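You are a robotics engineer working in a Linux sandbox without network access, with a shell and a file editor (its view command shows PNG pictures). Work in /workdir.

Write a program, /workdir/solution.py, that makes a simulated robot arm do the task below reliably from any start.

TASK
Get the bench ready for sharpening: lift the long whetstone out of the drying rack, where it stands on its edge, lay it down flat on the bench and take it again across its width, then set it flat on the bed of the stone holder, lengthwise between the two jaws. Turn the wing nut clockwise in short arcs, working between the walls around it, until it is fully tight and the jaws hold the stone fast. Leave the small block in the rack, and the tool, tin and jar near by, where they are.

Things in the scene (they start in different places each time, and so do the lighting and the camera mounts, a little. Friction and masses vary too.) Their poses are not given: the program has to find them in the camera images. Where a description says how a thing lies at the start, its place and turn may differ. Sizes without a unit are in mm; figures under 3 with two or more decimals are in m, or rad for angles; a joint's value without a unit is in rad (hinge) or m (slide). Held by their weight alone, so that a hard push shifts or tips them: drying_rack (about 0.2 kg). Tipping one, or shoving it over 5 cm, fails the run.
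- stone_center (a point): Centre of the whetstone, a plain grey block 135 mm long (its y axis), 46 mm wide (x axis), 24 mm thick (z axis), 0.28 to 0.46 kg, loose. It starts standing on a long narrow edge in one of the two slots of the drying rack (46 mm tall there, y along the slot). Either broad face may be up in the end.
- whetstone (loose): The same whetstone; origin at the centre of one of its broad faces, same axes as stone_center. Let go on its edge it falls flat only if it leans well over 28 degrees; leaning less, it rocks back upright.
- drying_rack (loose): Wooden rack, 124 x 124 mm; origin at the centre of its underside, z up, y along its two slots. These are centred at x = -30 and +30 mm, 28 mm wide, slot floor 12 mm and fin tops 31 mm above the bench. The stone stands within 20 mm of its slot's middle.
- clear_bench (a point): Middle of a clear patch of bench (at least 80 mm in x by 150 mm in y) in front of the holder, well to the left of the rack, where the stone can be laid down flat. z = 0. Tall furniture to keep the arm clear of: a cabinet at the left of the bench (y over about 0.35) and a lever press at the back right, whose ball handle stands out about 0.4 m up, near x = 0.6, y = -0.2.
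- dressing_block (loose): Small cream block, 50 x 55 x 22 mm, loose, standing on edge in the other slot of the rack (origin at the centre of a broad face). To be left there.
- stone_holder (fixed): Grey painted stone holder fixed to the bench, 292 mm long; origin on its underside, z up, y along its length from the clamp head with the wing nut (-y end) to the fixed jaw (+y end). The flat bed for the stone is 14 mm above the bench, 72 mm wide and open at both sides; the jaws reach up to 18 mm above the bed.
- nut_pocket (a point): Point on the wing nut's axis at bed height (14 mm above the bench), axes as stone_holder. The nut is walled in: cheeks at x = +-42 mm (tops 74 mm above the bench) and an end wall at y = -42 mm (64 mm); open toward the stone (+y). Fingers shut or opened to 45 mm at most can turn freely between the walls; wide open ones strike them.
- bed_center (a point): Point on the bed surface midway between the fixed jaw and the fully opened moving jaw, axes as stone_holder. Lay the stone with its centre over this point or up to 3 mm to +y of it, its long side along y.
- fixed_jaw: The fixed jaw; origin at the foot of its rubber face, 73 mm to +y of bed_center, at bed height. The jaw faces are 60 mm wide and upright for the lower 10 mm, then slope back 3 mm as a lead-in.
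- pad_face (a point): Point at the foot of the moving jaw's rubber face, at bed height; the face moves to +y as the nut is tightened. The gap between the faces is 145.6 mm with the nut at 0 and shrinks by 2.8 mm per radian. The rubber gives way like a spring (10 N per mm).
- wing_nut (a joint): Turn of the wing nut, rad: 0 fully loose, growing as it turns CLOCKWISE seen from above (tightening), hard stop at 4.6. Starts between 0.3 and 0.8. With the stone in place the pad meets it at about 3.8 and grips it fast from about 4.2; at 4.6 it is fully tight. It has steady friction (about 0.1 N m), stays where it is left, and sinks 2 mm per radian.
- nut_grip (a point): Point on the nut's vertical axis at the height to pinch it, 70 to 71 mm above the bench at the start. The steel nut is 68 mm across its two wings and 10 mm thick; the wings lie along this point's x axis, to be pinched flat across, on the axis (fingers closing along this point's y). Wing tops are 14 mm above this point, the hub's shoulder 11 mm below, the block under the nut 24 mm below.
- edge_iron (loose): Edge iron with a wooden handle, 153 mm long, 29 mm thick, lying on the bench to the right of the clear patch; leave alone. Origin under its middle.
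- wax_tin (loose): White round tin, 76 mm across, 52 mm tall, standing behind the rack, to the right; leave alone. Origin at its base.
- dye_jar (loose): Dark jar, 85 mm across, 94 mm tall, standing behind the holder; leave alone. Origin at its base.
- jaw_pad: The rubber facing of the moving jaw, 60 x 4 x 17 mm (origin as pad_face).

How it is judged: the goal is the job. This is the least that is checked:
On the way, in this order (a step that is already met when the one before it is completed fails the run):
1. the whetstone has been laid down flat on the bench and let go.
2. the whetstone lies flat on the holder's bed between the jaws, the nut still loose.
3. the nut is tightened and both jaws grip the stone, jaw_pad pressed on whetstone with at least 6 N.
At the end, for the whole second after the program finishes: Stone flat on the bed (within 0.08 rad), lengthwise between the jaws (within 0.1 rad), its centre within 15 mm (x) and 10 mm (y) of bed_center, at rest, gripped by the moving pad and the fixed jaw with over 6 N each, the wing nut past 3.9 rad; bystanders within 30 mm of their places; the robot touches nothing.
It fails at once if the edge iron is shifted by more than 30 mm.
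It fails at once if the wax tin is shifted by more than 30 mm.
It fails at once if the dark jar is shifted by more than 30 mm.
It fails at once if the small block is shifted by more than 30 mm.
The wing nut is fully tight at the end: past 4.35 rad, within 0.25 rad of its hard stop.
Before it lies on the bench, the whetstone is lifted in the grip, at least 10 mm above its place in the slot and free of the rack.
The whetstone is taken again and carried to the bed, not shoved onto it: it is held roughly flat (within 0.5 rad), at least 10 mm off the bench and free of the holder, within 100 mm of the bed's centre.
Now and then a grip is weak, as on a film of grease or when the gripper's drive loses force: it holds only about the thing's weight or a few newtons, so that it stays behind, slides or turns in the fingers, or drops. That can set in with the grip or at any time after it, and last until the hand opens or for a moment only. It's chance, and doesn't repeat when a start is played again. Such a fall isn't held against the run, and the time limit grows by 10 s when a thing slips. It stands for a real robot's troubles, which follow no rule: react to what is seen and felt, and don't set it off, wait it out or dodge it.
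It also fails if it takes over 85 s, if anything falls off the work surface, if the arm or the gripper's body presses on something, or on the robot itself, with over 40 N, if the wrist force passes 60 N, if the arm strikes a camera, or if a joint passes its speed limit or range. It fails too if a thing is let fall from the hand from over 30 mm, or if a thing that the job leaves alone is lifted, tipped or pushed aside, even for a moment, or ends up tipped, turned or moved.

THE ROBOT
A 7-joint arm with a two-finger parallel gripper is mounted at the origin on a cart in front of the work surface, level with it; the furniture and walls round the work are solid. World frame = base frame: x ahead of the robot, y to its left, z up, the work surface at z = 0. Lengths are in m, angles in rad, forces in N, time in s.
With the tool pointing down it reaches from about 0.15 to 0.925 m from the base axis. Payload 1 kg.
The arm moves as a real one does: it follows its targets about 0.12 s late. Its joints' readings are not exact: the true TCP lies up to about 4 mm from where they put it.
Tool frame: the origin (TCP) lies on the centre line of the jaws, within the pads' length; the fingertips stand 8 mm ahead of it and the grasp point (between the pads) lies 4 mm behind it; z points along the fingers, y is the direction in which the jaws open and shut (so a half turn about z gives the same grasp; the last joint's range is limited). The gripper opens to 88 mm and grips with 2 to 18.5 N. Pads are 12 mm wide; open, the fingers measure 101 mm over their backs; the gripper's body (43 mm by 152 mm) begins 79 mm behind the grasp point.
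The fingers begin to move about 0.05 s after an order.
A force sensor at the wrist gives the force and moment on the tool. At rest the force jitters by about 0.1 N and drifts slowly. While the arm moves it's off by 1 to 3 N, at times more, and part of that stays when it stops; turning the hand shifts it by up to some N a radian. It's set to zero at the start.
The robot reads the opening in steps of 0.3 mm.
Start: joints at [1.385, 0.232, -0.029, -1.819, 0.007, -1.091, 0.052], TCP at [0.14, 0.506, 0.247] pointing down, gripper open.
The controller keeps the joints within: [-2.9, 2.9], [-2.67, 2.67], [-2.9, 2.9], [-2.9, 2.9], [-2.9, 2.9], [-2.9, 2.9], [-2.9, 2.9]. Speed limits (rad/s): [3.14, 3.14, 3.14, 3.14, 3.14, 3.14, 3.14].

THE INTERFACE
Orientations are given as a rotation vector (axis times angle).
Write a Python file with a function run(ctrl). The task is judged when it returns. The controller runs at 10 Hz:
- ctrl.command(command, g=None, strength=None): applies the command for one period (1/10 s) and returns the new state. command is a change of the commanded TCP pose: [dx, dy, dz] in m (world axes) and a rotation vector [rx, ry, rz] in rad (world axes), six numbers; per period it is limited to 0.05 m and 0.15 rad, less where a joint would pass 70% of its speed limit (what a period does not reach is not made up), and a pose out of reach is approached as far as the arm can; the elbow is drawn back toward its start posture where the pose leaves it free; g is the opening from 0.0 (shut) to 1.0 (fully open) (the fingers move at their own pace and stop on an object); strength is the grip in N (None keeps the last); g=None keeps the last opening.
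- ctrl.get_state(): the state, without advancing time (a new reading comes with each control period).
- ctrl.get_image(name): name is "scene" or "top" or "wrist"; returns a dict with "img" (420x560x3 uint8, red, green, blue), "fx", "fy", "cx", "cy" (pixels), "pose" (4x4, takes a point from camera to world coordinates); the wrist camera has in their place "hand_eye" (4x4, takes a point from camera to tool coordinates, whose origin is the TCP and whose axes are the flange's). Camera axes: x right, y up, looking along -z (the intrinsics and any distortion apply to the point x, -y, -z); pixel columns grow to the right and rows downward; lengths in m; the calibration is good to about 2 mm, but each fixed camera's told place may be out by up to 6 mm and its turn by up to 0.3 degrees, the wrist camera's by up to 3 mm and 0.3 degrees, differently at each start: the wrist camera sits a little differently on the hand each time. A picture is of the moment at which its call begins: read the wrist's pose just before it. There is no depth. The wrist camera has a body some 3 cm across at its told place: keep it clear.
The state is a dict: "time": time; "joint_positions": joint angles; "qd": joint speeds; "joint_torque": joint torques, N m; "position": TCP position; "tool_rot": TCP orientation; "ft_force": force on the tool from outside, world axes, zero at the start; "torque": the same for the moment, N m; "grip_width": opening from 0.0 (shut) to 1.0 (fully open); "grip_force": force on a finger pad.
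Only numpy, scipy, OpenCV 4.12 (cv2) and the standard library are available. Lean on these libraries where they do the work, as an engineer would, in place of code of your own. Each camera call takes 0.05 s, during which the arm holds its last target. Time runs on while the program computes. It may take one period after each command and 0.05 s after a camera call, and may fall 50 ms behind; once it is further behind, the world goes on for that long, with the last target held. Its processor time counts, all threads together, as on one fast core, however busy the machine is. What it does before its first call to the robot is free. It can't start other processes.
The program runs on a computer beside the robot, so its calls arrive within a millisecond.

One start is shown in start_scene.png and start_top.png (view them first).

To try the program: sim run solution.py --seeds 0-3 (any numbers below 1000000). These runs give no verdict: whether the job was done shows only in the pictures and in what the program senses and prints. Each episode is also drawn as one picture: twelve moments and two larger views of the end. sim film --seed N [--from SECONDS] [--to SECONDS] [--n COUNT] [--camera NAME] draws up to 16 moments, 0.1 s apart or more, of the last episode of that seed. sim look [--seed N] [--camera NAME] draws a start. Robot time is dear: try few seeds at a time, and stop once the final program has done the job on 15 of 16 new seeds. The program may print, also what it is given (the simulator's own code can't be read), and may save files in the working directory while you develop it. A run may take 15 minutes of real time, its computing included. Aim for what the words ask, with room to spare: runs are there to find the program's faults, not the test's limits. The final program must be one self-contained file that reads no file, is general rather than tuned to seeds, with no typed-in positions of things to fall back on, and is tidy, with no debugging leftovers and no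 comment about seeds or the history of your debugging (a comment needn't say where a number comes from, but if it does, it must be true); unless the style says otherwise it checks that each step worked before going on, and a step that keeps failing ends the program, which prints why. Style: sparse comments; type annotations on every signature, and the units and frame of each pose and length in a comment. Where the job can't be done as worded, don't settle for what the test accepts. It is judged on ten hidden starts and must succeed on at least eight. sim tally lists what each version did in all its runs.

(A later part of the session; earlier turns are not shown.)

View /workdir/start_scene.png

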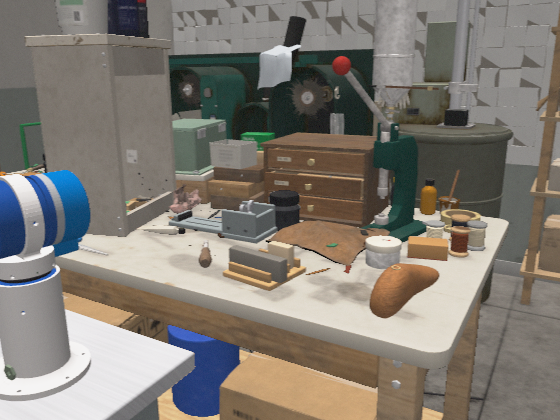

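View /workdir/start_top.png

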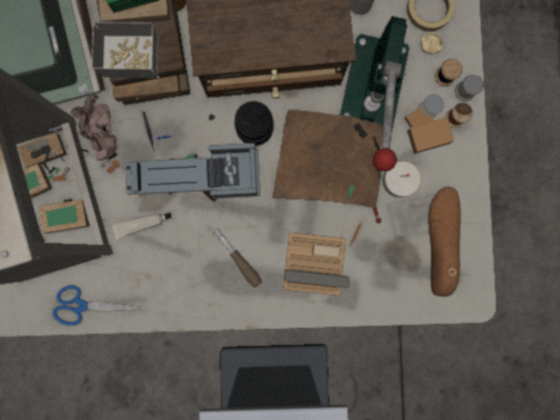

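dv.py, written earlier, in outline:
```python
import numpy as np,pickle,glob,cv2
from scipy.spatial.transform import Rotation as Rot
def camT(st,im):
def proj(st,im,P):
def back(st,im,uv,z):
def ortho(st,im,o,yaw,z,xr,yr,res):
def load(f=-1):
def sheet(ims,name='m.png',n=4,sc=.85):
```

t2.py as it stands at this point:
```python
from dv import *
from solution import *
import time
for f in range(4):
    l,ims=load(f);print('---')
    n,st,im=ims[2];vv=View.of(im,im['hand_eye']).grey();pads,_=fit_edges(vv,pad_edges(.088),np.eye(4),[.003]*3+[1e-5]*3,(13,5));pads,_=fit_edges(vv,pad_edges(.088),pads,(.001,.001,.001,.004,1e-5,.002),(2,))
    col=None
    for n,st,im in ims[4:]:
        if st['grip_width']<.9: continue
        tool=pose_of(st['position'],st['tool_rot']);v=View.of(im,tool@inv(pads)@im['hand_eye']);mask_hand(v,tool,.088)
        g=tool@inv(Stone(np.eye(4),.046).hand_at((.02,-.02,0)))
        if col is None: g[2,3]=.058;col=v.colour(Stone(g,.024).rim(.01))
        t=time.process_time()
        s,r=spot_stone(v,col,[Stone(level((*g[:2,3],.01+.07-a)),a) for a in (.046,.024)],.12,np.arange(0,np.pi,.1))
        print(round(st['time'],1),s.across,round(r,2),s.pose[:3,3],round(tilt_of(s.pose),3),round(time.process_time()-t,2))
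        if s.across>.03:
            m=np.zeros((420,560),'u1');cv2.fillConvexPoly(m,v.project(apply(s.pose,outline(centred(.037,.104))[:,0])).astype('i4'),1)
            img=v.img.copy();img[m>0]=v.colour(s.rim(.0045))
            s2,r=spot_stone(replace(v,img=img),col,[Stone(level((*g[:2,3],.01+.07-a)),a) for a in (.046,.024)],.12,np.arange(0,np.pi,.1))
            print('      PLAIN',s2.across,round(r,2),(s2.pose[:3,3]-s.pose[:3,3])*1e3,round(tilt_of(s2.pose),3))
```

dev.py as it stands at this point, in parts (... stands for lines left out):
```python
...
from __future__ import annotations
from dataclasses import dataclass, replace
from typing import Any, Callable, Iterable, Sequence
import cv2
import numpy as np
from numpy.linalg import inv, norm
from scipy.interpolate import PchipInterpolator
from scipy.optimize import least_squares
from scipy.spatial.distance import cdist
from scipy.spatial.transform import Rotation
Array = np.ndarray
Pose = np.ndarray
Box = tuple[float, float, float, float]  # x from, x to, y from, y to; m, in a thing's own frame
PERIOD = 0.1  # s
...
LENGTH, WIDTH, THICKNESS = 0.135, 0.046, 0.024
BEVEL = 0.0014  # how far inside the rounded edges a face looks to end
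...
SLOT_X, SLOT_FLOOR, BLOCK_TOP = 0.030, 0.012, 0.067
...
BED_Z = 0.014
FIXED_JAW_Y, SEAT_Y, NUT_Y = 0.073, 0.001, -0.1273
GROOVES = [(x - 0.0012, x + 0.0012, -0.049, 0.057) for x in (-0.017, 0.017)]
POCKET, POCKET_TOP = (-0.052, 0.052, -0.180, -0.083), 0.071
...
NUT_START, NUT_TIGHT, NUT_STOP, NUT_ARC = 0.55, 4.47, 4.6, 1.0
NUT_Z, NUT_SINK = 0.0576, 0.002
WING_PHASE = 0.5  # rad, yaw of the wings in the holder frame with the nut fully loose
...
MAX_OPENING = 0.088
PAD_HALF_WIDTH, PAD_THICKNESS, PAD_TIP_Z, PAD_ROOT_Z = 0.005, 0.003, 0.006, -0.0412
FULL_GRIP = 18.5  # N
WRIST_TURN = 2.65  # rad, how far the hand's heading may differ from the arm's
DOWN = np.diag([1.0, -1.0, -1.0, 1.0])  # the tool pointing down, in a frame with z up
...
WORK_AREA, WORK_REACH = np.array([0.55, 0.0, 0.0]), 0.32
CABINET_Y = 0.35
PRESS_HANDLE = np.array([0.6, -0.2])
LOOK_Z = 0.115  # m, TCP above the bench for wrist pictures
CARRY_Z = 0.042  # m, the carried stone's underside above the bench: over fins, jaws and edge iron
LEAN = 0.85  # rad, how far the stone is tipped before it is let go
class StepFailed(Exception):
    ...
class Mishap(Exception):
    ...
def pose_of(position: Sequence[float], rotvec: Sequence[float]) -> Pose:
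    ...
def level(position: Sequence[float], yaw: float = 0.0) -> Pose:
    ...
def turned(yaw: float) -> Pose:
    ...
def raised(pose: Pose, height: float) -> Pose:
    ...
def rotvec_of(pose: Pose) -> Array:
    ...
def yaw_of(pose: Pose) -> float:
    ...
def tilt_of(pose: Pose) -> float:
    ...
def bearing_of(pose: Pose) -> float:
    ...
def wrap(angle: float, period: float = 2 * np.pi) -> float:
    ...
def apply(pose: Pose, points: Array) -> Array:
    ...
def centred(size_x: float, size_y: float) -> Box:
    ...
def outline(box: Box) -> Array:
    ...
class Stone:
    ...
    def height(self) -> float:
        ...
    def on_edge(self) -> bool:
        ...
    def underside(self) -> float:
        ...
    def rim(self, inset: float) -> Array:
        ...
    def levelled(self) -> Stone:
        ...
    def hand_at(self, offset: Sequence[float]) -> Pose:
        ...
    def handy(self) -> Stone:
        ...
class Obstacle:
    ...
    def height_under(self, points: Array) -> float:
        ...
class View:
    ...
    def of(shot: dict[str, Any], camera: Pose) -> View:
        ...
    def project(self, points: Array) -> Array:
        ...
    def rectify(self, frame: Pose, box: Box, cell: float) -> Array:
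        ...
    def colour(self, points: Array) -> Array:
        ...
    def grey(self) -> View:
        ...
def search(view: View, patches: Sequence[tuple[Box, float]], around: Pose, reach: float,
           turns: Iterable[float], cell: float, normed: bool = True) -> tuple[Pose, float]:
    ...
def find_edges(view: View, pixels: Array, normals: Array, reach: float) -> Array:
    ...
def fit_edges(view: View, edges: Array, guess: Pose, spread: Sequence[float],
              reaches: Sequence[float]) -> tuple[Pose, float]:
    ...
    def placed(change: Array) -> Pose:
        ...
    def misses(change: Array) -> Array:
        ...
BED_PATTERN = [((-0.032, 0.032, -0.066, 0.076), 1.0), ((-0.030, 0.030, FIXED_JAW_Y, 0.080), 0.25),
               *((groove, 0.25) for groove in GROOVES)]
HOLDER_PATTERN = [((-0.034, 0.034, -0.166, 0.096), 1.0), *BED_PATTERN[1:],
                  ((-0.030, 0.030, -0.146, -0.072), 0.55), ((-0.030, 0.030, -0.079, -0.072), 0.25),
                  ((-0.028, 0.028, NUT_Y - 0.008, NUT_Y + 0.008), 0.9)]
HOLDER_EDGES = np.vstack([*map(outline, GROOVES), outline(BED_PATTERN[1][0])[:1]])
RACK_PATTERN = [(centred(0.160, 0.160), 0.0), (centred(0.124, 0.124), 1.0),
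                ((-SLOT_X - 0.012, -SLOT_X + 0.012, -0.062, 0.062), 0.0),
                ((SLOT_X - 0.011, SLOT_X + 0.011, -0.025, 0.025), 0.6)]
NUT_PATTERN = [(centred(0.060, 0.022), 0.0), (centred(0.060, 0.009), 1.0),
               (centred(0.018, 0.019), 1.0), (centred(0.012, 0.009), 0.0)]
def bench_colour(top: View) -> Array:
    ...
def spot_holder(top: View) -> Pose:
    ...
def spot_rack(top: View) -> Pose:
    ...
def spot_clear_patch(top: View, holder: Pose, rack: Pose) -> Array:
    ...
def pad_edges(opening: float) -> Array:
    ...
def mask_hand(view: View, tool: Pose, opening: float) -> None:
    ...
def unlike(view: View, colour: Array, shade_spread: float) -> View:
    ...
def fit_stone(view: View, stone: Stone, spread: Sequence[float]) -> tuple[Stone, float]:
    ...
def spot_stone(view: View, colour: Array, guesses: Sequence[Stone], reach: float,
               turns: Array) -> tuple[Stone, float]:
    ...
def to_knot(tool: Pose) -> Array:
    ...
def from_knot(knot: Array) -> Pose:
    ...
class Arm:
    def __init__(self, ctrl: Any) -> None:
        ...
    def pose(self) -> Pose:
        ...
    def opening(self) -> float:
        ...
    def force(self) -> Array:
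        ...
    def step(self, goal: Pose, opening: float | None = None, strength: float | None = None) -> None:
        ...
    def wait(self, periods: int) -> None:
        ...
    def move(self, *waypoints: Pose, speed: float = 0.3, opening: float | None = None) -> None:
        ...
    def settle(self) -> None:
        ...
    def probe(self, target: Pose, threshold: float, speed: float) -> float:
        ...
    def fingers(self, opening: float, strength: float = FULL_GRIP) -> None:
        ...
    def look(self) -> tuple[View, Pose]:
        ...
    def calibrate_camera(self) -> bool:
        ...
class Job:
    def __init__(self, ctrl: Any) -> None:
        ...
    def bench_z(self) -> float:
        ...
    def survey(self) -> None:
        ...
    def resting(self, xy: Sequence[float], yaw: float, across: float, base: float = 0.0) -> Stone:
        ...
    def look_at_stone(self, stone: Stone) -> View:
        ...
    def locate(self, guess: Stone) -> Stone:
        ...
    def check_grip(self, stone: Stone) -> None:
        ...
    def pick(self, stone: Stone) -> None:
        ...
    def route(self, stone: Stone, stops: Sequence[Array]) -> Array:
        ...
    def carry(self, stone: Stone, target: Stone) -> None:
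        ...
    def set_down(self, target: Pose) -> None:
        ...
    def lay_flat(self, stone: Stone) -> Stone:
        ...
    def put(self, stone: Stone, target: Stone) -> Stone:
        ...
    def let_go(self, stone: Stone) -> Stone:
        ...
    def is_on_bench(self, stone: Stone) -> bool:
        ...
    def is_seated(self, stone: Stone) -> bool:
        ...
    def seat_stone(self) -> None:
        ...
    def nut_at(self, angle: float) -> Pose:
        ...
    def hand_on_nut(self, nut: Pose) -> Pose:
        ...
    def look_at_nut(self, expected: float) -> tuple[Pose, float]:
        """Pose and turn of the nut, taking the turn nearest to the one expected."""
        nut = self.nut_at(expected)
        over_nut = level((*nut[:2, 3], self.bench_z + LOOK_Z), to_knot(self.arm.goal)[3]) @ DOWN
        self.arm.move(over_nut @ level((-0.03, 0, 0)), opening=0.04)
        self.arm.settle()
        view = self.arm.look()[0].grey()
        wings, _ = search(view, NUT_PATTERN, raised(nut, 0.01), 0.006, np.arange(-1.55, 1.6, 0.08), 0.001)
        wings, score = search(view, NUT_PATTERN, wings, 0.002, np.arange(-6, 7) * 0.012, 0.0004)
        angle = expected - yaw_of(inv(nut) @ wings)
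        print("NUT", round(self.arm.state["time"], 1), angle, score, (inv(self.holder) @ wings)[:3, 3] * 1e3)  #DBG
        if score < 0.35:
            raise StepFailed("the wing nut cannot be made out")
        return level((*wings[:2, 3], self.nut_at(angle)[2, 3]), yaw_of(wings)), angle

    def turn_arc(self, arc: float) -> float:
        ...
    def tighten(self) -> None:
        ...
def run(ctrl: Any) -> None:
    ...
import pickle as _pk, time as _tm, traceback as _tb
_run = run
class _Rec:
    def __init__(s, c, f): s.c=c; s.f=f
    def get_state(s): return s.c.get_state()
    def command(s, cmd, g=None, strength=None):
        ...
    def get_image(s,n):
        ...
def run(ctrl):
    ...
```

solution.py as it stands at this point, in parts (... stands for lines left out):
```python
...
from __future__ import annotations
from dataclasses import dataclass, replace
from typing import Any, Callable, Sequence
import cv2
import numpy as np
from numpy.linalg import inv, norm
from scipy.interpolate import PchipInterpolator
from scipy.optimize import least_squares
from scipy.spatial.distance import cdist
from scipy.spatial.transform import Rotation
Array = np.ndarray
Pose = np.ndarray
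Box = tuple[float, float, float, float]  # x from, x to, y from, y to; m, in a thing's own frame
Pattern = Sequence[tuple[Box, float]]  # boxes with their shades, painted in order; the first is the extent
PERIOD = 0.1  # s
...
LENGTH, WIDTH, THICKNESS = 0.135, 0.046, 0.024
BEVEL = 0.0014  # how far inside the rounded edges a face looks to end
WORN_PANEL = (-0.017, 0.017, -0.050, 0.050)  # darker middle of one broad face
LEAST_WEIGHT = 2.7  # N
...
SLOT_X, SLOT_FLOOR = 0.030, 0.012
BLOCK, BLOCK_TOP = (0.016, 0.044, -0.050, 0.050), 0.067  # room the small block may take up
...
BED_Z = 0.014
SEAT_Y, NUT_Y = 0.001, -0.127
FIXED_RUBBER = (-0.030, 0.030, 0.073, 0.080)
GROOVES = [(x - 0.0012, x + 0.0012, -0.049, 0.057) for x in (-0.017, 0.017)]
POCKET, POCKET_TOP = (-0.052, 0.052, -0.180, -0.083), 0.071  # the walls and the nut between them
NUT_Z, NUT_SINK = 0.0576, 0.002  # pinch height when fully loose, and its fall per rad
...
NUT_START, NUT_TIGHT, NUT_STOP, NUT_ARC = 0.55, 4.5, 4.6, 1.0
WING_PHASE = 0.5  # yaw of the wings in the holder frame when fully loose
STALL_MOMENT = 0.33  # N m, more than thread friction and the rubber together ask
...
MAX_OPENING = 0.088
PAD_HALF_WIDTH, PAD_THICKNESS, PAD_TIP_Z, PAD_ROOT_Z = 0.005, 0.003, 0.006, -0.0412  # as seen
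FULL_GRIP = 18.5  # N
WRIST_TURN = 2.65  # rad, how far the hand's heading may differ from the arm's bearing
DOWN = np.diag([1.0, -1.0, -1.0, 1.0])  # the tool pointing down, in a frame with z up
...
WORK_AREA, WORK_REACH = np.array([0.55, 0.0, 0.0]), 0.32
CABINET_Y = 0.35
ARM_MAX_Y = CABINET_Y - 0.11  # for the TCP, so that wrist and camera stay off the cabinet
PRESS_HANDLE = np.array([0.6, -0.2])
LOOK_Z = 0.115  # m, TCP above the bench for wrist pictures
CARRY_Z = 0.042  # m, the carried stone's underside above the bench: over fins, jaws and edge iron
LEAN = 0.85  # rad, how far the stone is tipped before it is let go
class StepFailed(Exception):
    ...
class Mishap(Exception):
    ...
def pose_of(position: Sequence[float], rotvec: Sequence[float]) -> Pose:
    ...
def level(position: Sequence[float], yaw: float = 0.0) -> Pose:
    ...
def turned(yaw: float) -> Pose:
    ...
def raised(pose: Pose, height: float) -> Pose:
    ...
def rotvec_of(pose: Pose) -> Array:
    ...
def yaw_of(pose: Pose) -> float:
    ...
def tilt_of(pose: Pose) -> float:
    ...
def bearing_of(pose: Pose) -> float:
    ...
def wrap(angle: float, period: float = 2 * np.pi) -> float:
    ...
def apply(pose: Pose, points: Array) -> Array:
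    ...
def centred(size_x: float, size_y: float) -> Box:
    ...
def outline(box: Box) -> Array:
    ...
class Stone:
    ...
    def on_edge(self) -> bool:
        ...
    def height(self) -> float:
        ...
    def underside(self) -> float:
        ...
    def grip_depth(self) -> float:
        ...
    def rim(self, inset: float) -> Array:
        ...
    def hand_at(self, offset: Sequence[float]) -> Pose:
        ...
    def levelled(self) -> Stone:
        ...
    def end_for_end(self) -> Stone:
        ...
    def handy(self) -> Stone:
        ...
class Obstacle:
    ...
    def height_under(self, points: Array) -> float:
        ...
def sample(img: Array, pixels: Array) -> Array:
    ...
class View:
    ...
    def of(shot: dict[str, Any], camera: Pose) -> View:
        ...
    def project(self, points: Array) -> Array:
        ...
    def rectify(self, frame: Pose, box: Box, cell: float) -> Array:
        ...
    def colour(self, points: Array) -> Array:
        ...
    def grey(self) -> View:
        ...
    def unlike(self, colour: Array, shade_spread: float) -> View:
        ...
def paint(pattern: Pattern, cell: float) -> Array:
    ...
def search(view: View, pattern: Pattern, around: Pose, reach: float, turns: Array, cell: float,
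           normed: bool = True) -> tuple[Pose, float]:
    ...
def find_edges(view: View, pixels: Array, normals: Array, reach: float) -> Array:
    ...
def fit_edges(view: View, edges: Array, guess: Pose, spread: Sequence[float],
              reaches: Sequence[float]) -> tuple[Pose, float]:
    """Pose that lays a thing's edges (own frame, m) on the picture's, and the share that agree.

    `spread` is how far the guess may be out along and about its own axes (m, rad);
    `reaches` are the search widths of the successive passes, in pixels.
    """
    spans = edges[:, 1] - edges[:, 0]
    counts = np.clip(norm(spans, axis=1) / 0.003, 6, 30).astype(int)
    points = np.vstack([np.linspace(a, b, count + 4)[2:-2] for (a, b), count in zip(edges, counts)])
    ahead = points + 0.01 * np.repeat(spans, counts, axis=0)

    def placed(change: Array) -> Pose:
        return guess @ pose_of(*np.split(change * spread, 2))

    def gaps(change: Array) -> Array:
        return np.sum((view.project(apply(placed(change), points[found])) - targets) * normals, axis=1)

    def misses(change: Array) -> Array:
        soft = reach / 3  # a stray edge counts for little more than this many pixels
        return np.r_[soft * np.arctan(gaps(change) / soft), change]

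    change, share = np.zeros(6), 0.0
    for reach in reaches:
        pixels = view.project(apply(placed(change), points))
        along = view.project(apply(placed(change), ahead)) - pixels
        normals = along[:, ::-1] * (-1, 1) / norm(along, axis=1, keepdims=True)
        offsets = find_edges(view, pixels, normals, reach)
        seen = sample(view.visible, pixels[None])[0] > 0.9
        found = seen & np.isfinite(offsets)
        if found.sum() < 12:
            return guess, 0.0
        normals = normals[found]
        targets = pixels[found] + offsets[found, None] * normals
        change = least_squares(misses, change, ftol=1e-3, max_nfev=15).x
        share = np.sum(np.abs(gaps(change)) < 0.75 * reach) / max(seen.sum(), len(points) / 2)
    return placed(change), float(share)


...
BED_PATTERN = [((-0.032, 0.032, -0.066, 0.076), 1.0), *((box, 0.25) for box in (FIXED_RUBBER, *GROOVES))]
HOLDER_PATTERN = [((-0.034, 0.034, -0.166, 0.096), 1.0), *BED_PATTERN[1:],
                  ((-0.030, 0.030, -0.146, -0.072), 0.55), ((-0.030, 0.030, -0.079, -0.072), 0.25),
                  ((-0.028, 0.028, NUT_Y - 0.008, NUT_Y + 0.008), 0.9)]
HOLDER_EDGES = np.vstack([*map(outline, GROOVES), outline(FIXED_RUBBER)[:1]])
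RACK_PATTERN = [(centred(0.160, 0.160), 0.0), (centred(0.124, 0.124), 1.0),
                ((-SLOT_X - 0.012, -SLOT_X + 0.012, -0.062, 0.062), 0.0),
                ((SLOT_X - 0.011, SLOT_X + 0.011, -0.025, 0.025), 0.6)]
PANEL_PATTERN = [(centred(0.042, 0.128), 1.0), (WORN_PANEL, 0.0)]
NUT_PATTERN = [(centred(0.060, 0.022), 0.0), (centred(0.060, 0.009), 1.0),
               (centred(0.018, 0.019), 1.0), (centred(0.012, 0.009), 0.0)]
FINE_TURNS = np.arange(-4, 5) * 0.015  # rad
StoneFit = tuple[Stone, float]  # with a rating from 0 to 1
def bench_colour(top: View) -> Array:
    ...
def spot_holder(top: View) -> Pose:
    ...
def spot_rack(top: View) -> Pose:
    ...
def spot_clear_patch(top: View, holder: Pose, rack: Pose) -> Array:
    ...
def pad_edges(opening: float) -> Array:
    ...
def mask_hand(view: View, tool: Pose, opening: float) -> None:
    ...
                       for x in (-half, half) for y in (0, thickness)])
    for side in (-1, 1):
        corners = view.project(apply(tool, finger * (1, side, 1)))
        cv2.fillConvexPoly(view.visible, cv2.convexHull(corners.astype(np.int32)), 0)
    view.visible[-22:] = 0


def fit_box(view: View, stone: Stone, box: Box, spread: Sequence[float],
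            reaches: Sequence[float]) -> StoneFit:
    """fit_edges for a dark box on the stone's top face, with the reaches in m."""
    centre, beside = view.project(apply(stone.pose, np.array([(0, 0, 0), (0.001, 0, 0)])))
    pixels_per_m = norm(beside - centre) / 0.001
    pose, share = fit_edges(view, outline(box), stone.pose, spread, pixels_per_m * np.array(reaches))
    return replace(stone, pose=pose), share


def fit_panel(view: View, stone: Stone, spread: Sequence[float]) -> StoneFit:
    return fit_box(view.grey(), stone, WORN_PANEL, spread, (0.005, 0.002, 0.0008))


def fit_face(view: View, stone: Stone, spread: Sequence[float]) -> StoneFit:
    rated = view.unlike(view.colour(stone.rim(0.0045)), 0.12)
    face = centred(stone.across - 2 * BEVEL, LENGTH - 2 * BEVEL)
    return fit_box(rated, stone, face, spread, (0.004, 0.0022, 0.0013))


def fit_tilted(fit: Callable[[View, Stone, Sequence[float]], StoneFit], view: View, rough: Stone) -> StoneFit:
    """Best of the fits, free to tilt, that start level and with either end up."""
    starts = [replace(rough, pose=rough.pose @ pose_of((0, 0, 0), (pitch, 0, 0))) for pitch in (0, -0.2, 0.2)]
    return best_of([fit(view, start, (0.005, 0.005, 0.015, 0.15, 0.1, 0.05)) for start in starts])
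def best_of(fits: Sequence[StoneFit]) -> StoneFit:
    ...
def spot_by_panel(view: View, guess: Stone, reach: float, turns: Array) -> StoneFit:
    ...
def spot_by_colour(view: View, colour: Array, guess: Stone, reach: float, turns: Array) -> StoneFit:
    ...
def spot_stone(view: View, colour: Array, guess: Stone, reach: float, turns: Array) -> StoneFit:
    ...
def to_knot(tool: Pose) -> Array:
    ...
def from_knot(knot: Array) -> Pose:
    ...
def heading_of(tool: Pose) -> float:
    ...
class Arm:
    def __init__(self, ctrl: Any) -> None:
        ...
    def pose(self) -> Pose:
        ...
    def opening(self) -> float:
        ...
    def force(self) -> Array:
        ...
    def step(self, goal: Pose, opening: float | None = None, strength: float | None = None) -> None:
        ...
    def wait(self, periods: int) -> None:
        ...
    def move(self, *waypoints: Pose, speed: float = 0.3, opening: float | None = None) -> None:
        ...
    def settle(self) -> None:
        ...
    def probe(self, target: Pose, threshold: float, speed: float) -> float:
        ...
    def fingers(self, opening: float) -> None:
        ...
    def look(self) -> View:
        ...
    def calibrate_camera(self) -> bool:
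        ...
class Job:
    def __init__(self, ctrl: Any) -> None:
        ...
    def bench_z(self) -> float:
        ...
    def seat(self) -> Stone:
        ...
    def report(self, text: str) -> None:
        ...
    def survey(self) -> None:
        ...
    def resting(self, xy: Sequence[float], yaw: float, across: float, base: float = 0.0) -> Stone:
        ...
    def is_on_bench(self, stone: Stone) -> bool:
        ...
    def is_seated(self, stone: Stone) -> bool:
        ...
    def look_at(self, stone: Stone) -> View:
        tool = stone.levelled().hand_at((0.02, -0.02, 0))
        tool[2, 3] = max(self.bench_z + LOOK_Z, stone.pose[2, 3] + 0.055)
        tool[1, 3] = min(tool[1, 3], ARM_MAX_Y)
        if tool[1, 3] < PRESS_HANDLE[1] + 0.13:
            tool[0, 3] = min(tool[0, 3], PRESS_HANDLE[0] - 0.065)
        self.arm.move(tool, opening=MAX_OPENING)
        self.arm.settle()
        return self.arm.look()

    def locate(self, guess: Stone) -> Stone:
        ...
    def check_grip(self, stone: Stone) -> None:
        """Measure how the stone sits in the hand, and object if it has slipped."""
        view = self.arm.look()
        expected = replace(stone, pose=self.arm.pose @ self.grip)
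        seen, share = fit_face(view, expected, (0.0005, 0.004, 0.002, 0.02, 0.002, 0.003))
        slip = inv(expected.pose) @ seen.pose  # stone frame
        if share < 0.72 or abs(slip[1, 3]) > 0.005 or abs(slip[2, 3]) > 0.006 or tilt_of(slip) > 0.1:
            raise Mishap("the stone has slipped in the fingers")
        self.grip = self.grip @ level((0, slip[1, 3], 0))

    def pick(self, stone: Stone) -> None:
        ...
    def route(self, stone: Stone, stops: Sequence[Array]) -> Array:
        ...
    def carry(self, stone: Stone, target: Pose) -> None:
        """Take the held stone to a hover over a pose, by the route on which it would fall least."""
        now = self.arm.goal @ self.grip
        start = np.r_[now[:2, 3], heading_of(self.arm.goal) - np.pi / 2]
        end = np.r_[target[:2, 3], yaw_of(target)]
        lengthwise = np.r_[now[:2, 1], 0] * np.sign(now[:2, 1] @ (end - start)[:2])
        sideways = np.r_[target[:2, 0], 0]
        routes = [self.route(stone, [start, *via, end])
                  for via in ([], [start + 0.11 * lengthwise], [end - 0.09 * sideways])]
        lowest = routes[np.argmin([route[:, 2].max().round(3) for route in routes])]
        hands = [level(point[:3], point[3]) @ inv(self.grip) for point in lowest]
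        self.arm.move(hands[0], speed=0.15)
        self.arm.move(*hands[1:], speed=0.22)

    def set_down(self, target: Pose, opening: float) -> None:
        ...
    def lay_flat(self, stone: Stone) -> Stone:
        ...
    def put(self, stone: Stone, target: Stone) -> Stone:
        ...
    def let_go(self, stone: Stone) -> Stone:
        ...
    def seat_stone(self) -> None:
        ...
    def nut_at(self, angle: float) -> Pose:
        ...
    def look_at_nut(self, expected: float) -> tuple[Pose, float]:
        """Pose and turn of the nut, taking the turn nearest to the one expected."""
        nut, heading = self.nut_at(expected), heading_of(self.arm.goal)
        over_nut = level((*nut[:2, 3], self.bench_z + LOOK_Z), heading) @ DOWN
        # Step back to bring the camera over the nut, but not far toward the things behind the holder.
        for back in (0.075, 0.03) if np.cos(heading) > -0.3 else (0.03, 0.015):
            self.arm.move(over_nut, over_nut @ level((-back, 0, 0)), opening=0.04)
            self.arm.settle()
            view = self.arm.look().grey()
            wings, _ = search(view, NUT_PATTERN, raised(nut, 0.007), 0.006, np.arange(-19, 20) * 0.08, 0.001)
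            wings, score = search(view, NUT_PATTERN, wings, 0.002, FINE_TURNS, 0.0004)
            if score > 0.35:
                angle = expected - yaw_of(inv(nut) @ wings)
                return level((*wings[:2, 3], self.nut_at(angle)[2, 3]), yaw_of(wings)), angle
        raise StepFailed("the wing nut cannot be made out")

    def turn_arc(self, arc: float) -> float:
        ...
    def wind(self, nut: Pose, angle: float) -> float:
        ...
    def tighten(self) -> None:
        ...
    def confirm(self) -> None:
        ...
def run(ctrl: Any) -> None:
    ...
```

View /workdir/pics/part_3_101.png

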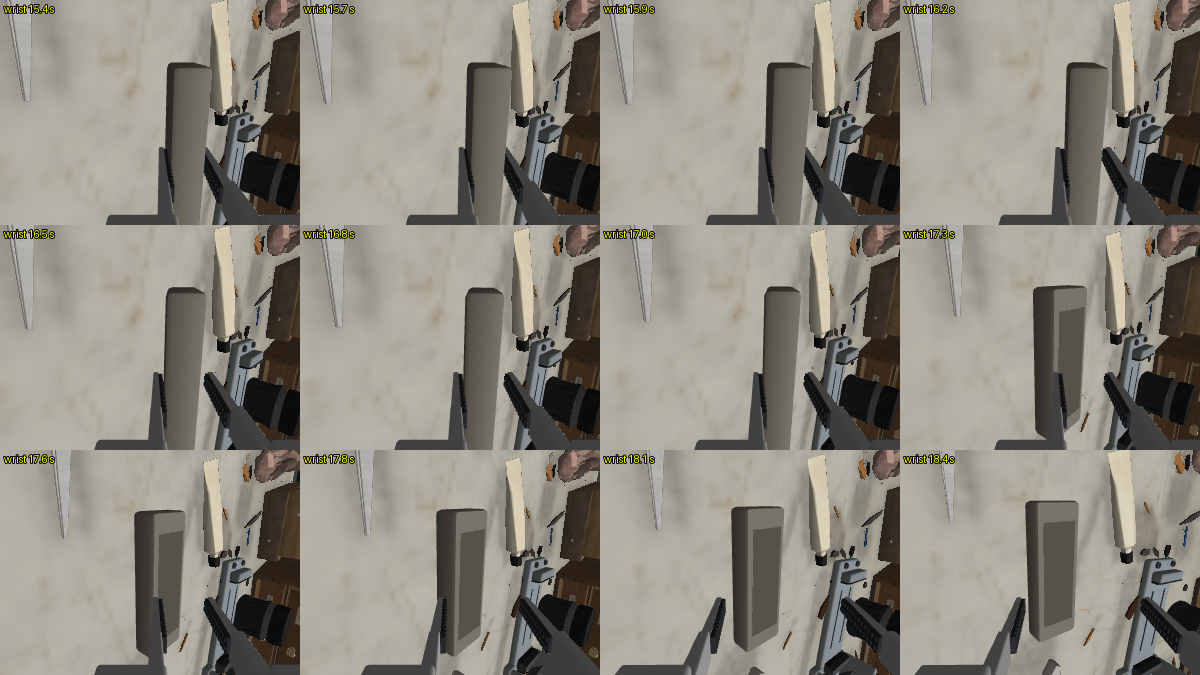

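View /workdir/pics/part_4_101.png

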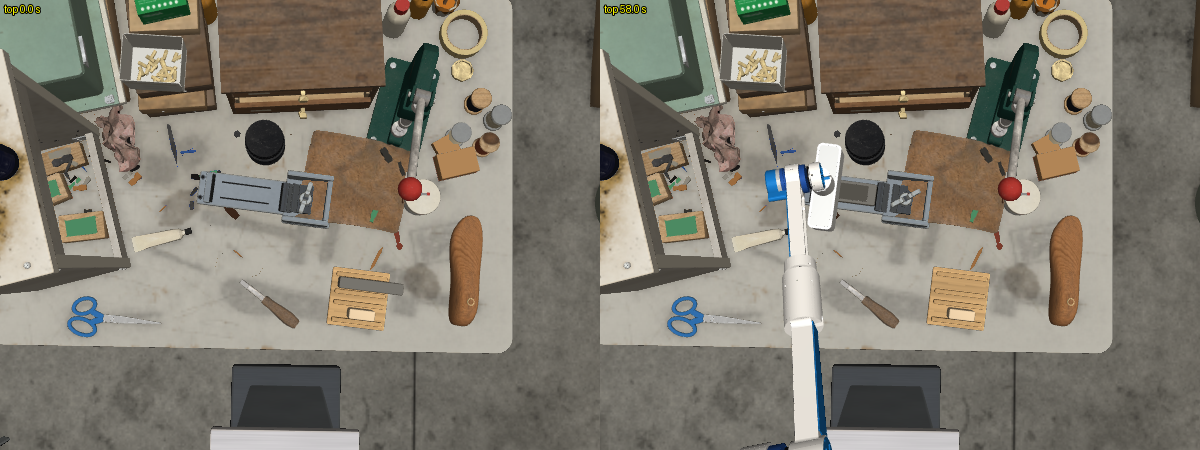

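```bash
cd /workdir; python3 - <<'E'
s=open('solution.py').read()
a='''        nut, heading = self.nut_at(expected), heading_of(self.arm.goal)
        over_nut = level((*nut[:2, 3], self.bench_z + LOOK_Z), heading) @ DOWN
        # Step back to bring the camera over the nut, but not far toward the things behind the holder.
        for back in (0.075, 0.03) if np.cos(heading) > -0.3 else (0.03, 0.015):
'''
b='''        nut = self.nut_at(expected)
        over_nut = level((*nut[:2, 3], self.bench_z + LOOK_Z), heading_of(self.arm.goal)) @ DOWN
        # Step back to bring the camera over the nut, but only so far (m) toward the things behind
        # the holder (world +x) and toward the press handle (world -y).
        room = np.array([0.025, max(0.02, nut[1, 3] - PRESS_HANDLE[1] - 0.11)])
        farthest = min(0.075, *(room / np.maximum(over_nut[:2, 0] * (-1, 1), 1e-3)))
        for back in (farthest, farthest / 2):
'''
assert a in s
open('solution.py','w').write(s.replace(a,b))
E
sim run solution.py --seeds 200-203; sim run solution.py --seeds 204-207
```

```text
seed 200: stopped at 25.77 s: the arm or the gripper's body pressed on something with over 40 N (arm wrist1 on cubby_c0) (25.77 s, 0.28 s of it while the program computed)
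  peaks (forces smoothed over 0.04 s; joint_speed as a share of its limit): {'wrist_N': 14.13, 'joint_speed': 0.37}
  printed:
     20.1 s: the stone lies flat on the bench
seed 201: ran (58.85 s, 0.4 s of it while the program computed)
  peaks (forces smoothed over 0.04 s; joint_speed as a share of its limit): {'wrist_N': 7.26, 'joint_speed': 0.46}
  printed:
     20.2 s: the stone lies flat on the bench
     30.6 s: the stone lies between the jaws
     32.8 s: the nut is at 0.30 rad
     44.4 s: the nut is at 3.04 rad
     55.6 s: the nut is at 4.60 rad
     57.5 s: done: the stone is clamped at x = 0.8 mm, y = 5.7 mm from the bed's centre
seed 202: ran (57.81 s, 0.46 s of it while the program computed)
  peaks (forces smoothed over 0.04 s; joint_speed as a share of its limit): {'wrist_N': 6.98, 'joint_speed': 0.46}
  printed:
     19.3 s: the stone lies flat on the bench
     30.6 s: the stone lies between the jaws
     31.9 s: the nut is at 0.50 rad
     43.1 s: the nut is at 2.87 rad
     54.5 s: the nut is at 4.60 rad
     56.5 s: done: the stone is clamped at x = 0.3 mm, y = 5.8 mm from the bed's centre
seed 203: ran (57.88 s, 0.43 s of it while the program computed)
  peaks (forces smoothed over 0.04 s; joint_speed as a share of its limit): {'wrist_N': 10.46, 'joint_speed': 0.45}
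  printed:
     19.8 s: the stone lies flat on the bench
     30.6 s: the stone lies between the jaws
     31.9 s: the nut is at 0.55 rad
     43.1 s: the nut is at 2.91 rad
     54.6 s: the nut is at 4.60 rad
     56.5 s: done: the stone is clamped at x = -0.2 mm, y = 5.2 mm from the bed's centre
seed 200 drawn, picture: /workdir/pics/film_25_200.png
seed 201 drawn, picture: /workdir/pics/film_25_201.png
seed 202 drawn, picture: /workdir/pics/film_25_202.png
seed 203 drawn, picture: /workdir/pics/film_25_203.png
4 run
seed 204: ran (48.18 s, 0.18 s of it while the program computed)
  peaks (forces smoothed over 0.04 s; joint_speed as a share of its limit): {'wrist_N': 8.19, 'joint_speed': 0.4}
  printed:
     18.9 s: the stone lies flat on the bench
     28.8 s: the stone lies between the jaws
     30.5 s: the nut is at 0.68 rad
     45.8 s: the nut is at 4.60 rad
     46.8 s: done: the stone is clamped at x = -0.1 mm, y = 5.8 mm from the bed's centre
seed 205: ran (79.33 s, 0.23 s of it while the program computed)
  peaks (forces smoothed over 0.04 s; joint_speed as a share of its limit): {'wrist_N': 11.48, 'joint_speed': 0.47}
  printed:
     11.6 s: the stone has slipped in the fingers; trying again
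     19.3 s: the stone has slipped in the fingers; trying again
     25.9 s: the stone has slipped in the fingers; trying again
     40.8 s: the stone lies flat on the bench
     50.6 s: the stone lies between the jaws
     52.3 s: the nut is at 0.31 rad
     63.7 s: the nut is at 2.71 rad
     76.1 s: the nut is at 4.60 rad
     78.0 s: done: the stone is clamped at x = -0.0 mm, y = 5.3 mm from the bed's centre
seed 206: ran (58.03 s, 0.17 s of it while the program computed)
  peaks (forces smoothed over 0.04 s; joint_speed as a share of its limit): {'wrist_N': 9.47, 'joint_speed': 0.47}
  printed:
     19.2 s: the stone lies flat on the bench
     30.6 s: the stone lies between the jaws
     31.9 s: the nut is at 0.55 rad
     43.2 s: the nut is at 2.75 rad
     55.6 s: the nut is at 4.60 rad
     56.7 s: done: the stone is clamped at x = -0.1 mm, y = 6.1 mm from the bed's centre
seed 207: ran (58.23 s, 0.08 s of it while the program computed)
  peaks (forces smoothed over 0.04 s; joint_speed as a share of its limit): {'wrist_N': 9.62, 'joint_speed': 0.47}
  printed:
     19.3 s: the stone lies flat on the bench
     30.8 s: the stone lies between the jaws
     32.1 s: the nut is at 0.33 rad
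     43.5 s: the nut is at 2.90 rad
     54.9 s: the nut is at 4.60 rad
     56.9 s: done: the stone is clamped at x = -0.1 mm, y = 5.2 mm from the bed's centre
seed 204 drawn, picture: /workdir/pics/film_29_204.png
seed 205 drawn, picture: /workdir/pics/film_29_205.png
seed 206 drawn, picture: /workdir/pics/film_29_206.png
seed 207 drawn, picture: /workdir/pics/film_29_207.png
4 run
```

```bash
cd /workdir; sim film --seed 200 --from 24 --to 25.7 --n 4 --camera top; sim film --seed 205 --from 9 --to 26 --n 12 --camera wrist; ls pics | grep part
```

View /workdir/pics/film_25_200.png

View /workdir/pics/part_6_205.png

```text
picture: /workdir/pics/part_5_200.png
picture: /workdir/pics/part_6_205.png
part_0_1.png
part_1_1.png
part_2_6.png
part_3_101.png
part_4_101.png
part_5_200.png
part_6_205.png
```

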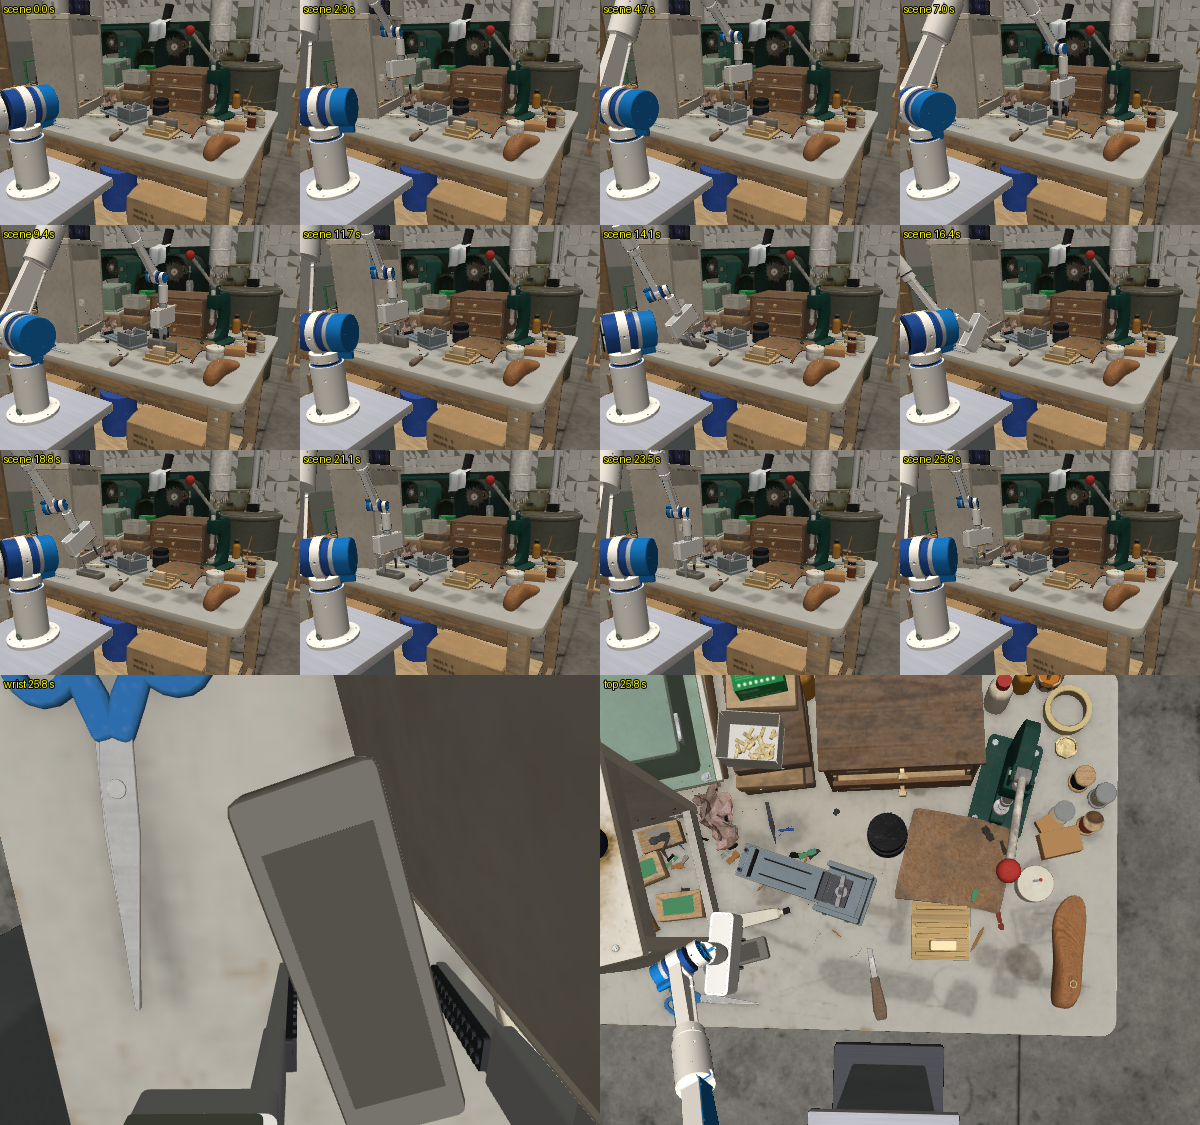

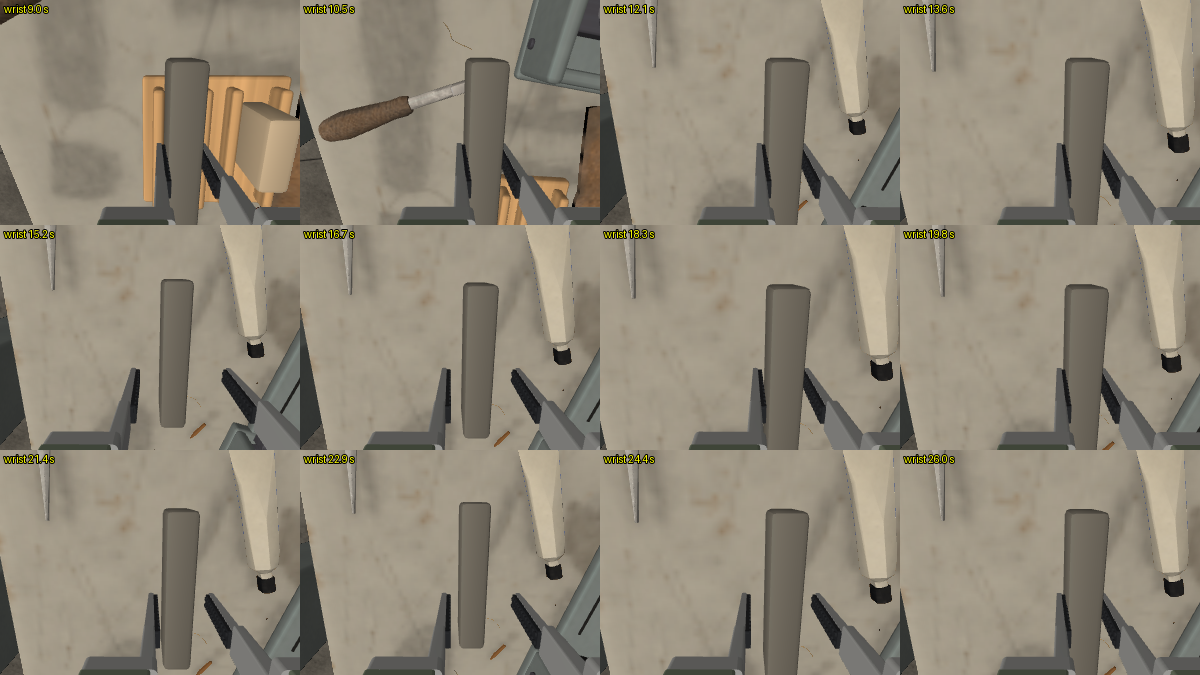

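```bash
cd /workdir; python3 - <<'E'
s=open('solution.py').read()
def rep(a,b):
    global s
    assert s.count(a)==1,(s.count(a),a)
    s=s.replace(a,b)
rep('''        sideways = np.r_[target[:2, 0], 0]
        routes = [self.route(stone, [start, *via, end])
                  for via in ([], [start + 0.11 * lengthwise], [end - 0.09 * sideways])]
''','''        vias = [(start + end) / 2, end - 0.09 * np.r_[target[:2, 0], 0], start + 0.11 * lengthwise]
        routes = [self.route(stone, [start, np.minimum(via, (np.inf, ARM_MAX_Y, np.inf)), end]) for via in vias]
''')
rep('''def fit_box(view: View, stone: Stone, box: Box, spread: Sequence[float],
            reaches: Sequence[float]) -> StoneFit:
    """fit_edges for a dark box on the stone's top face, with the reaches in m."""''','''def fit_on_top(view: View, stone: Stone, edges: Array, spread: Sequence[float],
               reaches: Sequence[float]) -> StoneFit:
    """fit_edges for edges on the stone's top face, with the reaches in m."""''')
rep("fit_edges(view, outline(box), stone.pose","fit_edges(view, edges, stone.pose")
rep("fit_box(view.grey(), stone, WORN_PANEL,","fit_on_top(view.grey(), stone, outline(WORN_PANEL),")
rep('''def fit_face(view: View, stone: Stone, spread: Sequence[float]) -> StoneFit:
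    rated = view.unlike(view.colour(stone.rim(0.0045)), 0.12)
    face = centred(stone.across - 2 * BEVEL, LENGTH - 2 * BEVEL)
    return fit_box(rated, stone, face, spread, (0.004, 0.0022, 0.0013))
''','''def fit_face(view: View, stone: Stone, spread: Sequence[float], sides: slice = slice(4)) -> StoneFit:
    rated = view.unlike(view.colour(stone.rim(0.0045)), 0.12)
    edges = outline(centred(stone.across - 2 * BEVEL, LENGTH - 2 * BEVEL))
    return fit_on_top(rated, stone, edges[sides], spread, (0.004, 0.0022, 0.0013))


def fit_held(view: View, expected: Stone) -> StoneFit:
    spread = (0.0003, 0.004, 0.003, 0.03, 0.002, 0.002)
    if expected.on_edge:
        # Only the edge away from the camera is sure to show: the others border on the stone's own sides.
        return fit_face(view, expected, spread, slice(1, 2))
    stone, share = fit_panel(view, expected, spread)
    return (stone, share) if share > 0.9 else fit_face(view, expected, spread)
''')
rep("fit_face(view, expected, (0.0005, 0.004, 0.002, 0.02, 0.002, 0.003))","fit_held(view, expected)")
rep("np.clip(norm(spans, axis=1) / 0.003, 6, 30)","np.clip(norm(spans, axis=1) / 0.003, 6, 45)")
rep('''        tool = stone.levelled().hand_at((0.02, -0.02, 0))
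        tool[2, 3] = max(self.bench_z + LOOK_Z, stone.pose[2, 3] + 0.055)
        tool[1, 3] = min(tool[1, 3], ARM_MAX_Y)
        if tool[1, 3] < PRESS_HANDLE[1] + 0.13:
            tool[0, 3] = min(tool[0, 3], PRESS_HANDLE[0] - 0.065)
        self.arm.move(tool, opening=MAX_OPENING)
''','''        """A wrist picture from as nearly over the stone as the furniture allows."""
        stone = stone.levelled()
        tool = stone.hand_at((0.02, -0.02, 0))
        tool[2, 3] = max(self.bench_z + LOOK_Z, stone.pose[2, 3] + 0.055)
        tool[1, 3] = min(tool[1, 3], ARM_MAX_Y)
        toward_handle = tool[0, 3] - (PRESS_HANDLE[0] - 0.065) if tool[1, 3] < PRESS_HANDLE[1] + 0.11 else 0.0
        tool[0, 3] -= max(0.0, toward_handle)
        if stone.on_edge and toward_handle > 0.02:
            # Seen aslant, its side could pass for its top: duck under the handle instead.
            low = stone.hand_at((0, -0.02, 0))
            low[2, 3] = max(self.bench_z + BLOCK_TOP + 0.016, stone.pose[2, 3] + 0.025)
            self.arm.move(tool, low, opening=0.066)
        else:
            self.arm.move(tool, opening=MAX_OPENING)
''')
open('solution.py','w').write(s)
E
cat >> hook.py <<'E'
_fh=fit_held; _ss=spot_stone; _rt=Job.carry
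def fit_held(v,e):
    s,sh=_fh(v,e); d=inv(e.pose)@s.pose; print('  held',e.across,d[:3,3]*1e3,round(tilt_of(d),3),round(sh,2)); return s,sh
def spot_stone(*a):
    s,r=_ss(*a); print('  spot',s.across,s.pose[:3,3],round(tilt_of(s.pose),3),round(r,2)); return s,r
E
cat > t2.py <<'E'
from dv import *
from solution import *
rng=np.random.default_rng(0)
B=np.array([.6285,-.188,.415])
def seg(P,a,b):
    t=np.clip((P-a)@(b-a)/((b-a)@(b-a)),0,1);return norm(P-a-t[:,None]*(b-a),axis=1).min()
def clear(T):
    w=T[:3,3]-T[:3,2]*.2787;az=np.arctan2(w[1],w[0]);l=np.array([-np.sin(az),np.cos(az),0]);r=np.array([np.cos(az),np.sin(az),0])
    t=np.linspace(0,1,12)[:,None]
    P=np.vstack([w+l*(0.005+.06*t),w+.035*l+t*.15*(-r*.54+[0,0,.84])])
    Q=np.vstack([P,apply(T,np.array([[.075,-.025,-.139],[0,.06,-.1],[0,-.06,-.1]]))])[:,:2]
    c=np.array([.475,.36])
    return norm(P-B,axis=1).min()-.028-.019, min(seg(Q,c,np.array([.78,.43])),seg(Q,c,np.array([.42,.6])))-.028
class C:
    def __init__(s): s.T=level((.14,.506,.247),1.3)@DOWN;s.m=[]
    def get_state(s): return dict(position=s.T[:3,3],tool_rot=rotvec_of(s.T),ft_force=np.zeros(3),grip_width=1,time=0)
    def command(s,c,g,f):
        s.T=s.T.copy();s.T[:3,:3]=Rot.from_rotvec(c[3:]).as_matrix()@s.T[:3,:3];s.T[:3,3]+=c[:3];s.m.append((*clear(s.T),*s.T[:3,3],s.ph));return s.get_state()
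res=[];r2=[];hi=[]
for k in range(250):
    j=Job.__new__(Job);c=C();j.arm=Arm(c);j.arm.look=lambda:0;c.ph=0
    j.holder=level((rng.uniform(.56,.69),rng.uniform(.06,.25),.014),rng.uniform(-.42,.08))
    j.rack=level((rng.uniform(.42,.555),rng.uniform(-.235,-.05),0),rng.uniform(-.64,.64)+np.pi*rng.integers(2))
    if norm((j.holder@level((0,-.13,0)))[:2,3]-j.rack[:2,3])<.14: continue
    p=np.array([rng.uniform(.42,.48),rng.uniform(.18,.24)])
    j.arm.move(level((*p,.145),np.pi/2)@DOWN);c.ph=1;j.arm.move(j.holder@level((0,-.025,.101),np.pi/2)@DOWN)
    sl=j.rack@level((-.03,rng.uniform(-.02,.02),0));st=j.resting(sl[:2,3],yaw_of(sl),.024,.012).handy()
    c.ph=2;j.look_at(st);j.arm.move(st.hand_at((0,0,.022)));j.arm.move(st.hand_at((0,0,0)));j.grip=inv(st.hand_at((0,0,-.015)))@st.pose
    c.ph=3;j.carry(st,j.resting(p+(.035,0),0,.024).pose)
    c.ph=4;st=j.resting(p+(.006,0),0,.046);j.look_at(st);j.arm.move(st.hand_at((0,0,0)));j.grip=inv(st.hand_at((0,0,-.012)))@st.pose
    c.ph=5;j.carry(st,j.seat.pose);c.ph=6;j.look_at(j.seat);j.arm.move(level((*j.nut_at(0)[:2,3],.115),yaw_of(j.holder)-1)@DOWN);c.ph=7;j.look_at(j.seat.end_for_end())
    m=np.array(c.m);res.append(m[m[:,0].argmin()]);r2.append(m[m[:,1].argmin()]);hi.append((m[m[:,5]==3,4].max()>.085,m[m[:,5]==5,4].max()>.07))
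res=np.array(res);r2=np.array(r2);print(len(res),np.mean(hi,0));print(res[res[:,0].argsort()][:6]);print(r2[r2[:,1].argsort()][:6])
E
python3 t2.py; awk 'length>110{print FILENAME":"NR": "length}' solution.py
rm d/r_*; cat solution.py hook.py > dev.py; sim run dev.py --seeds 205; sim run dev.py --seeds 3
```

```text
219 [0.274  0.1644]
[[ 0.0093  0.48    0.5619 -0.2085  0.126   3.    ]
 [ 0.0142  0.4964  0.5462 -0.2373  0.115   2.    ]
 [ 0.0145  0.49    0.5764 -0.2219  0.083   2.    ]
 [ 0.0154  0.4648  0.5597 -0.198   0.126   3.    ]
 [ 0.0187  0.5054  0.5391 -0.2491  0.115   2.    ]
 [ 0.0221  0.4953  0.5621 -0.2253  0.0864  2.    ]]
[[0.4155 0.0146 0.4859 0.239  0.054  5.    ]
 [0.4142 0.0159 0.4896 0.2388 0.054  5.    ]
 [0.4067 0.0179 0.4946 0.2368 0.0817 5.    ]
 [0.4033 0.0182 0.4986 0.237  0.107  5.    ]
 [0.4117 0.0192 0.4889 0.2391 0.073  3.    ]
 [0.4081 0.0195 0.506  0.2376 0.0549 5.    ]]
solution.py:750: 112
seed 205: ran (52.71 s, 0.11 s of it while the program computed)
  peaks (forces smoothed over 0.04 s; joint_speed as a share of its limit): {'wrist_N': 13.8, 'joint_speed': 0.37}
  printed:
    d/r_1799219052487.pkl
      spot 0.024 [ 0.4959 -0.1307  0.058 ] 0.0 0.92
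      held 0.024 [-0.3603  0.8946 -9.4924] 0.04 0.68
      9.2 s: the stone has slipped in the fingers; trying again
      spot 0.024 [ 0.4953 -0.1305  0.0581] 0.0 0.93
      held 0.024 [-0.3167  0.948  -8.4006] 0.065 0.81
     16.6 s: the stone has slipped in the fingers; trying again
      spot 0.024 [ 0.4947 -0.1307  0.0582] 0.0 0.95
      held 0.024 [ -0.3983   0.5484 -10.2385] 0.029 0.83
     23.2 s: the stone has slipped in the fingers; trying again
      spot 0.024 [ 0.494  -0.1309  0.0579] 0.0 0.87
      held 0.024 [-0.2704  0.1971 -7.0901] 0.011 0.83
     29.8 s: the stone has slipped in the fingers; trying again
      spot 0.024 [ 0.4935 -0.131   0.058 ] 0.0 0.95
      held 0.024 [ -0.8061   0.4214 -19.0182] 0.001 1.0
     36.4 s: the stone has slipped in the fingers; trying again
      spot 0.024 [ 0.495  -0.1316  0.0582] 0.0 0.9
      held 0.024 [ -0.3982   0.2684 -10.0841] 0.039 0.9
     42.6 s: the stone has slipped in the fingers; trying again
      spot 0.024 [ 0.4944 -0.1317  0.058 ] 0.0 0.95
      held 0.024 [-0.316   0.4377 -8.2749] 0.022 0.79
     49.2 s: the stone has slipped in the fingers; trying again
    gave up: the stone could not be seated in the holder
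seed 205 drawn, picture: /workdir/pics/film_30_205.png
1 run
seed 3: ran (58.38 s, 0.23 s of it while the program computed)
  peaks (forces smoothed over 0.04 s; joint_speed as a share of its limit): {'wrist_N': 7.51, 'joint_speed': 0.46}
  printed:
    d/r_1799219127066.pkl
      spot 0.024 [ 0.5632 -0.1925  0.0578] 0.0 1.0
      held 0.024 [-0.064   0.0365 -1.8734] 0.01 1.0
      held 0.024 [-0.0651 -0.0021 -1.891 ] 0.002 1.0
      spot 0.046 [0.4549 0.2239 0.0242] 0.004 1.0
     21.6 s: the stone lies flat on the bench
      held 0.046 [-0.2667 -0.2576  0.5669] 0.002 1.0
      held 0.046 [-0.28    0.0148  0.4676] 0.002 1.0
      spot 0.046 [0.6444 0.1353 0.0386] 0.011 1.0
     31.0 s: the stone lies between the jaws
     32.8 s: the nut is at 0.65 rad
     43.7 s: the nut is at 2.97 rad
     55.1 s: the nut is at 4.60 rad
      spot 0.046 [0.6447 0.139  0.0386] 0.016 1.0
     57.0 s: done: the stone is clamped at x = 0.3 mm, y = 5.5 mm from the bed's centre
seed 3 drawn, picture: /workdir/pics/film_31_3.png
1 run
```

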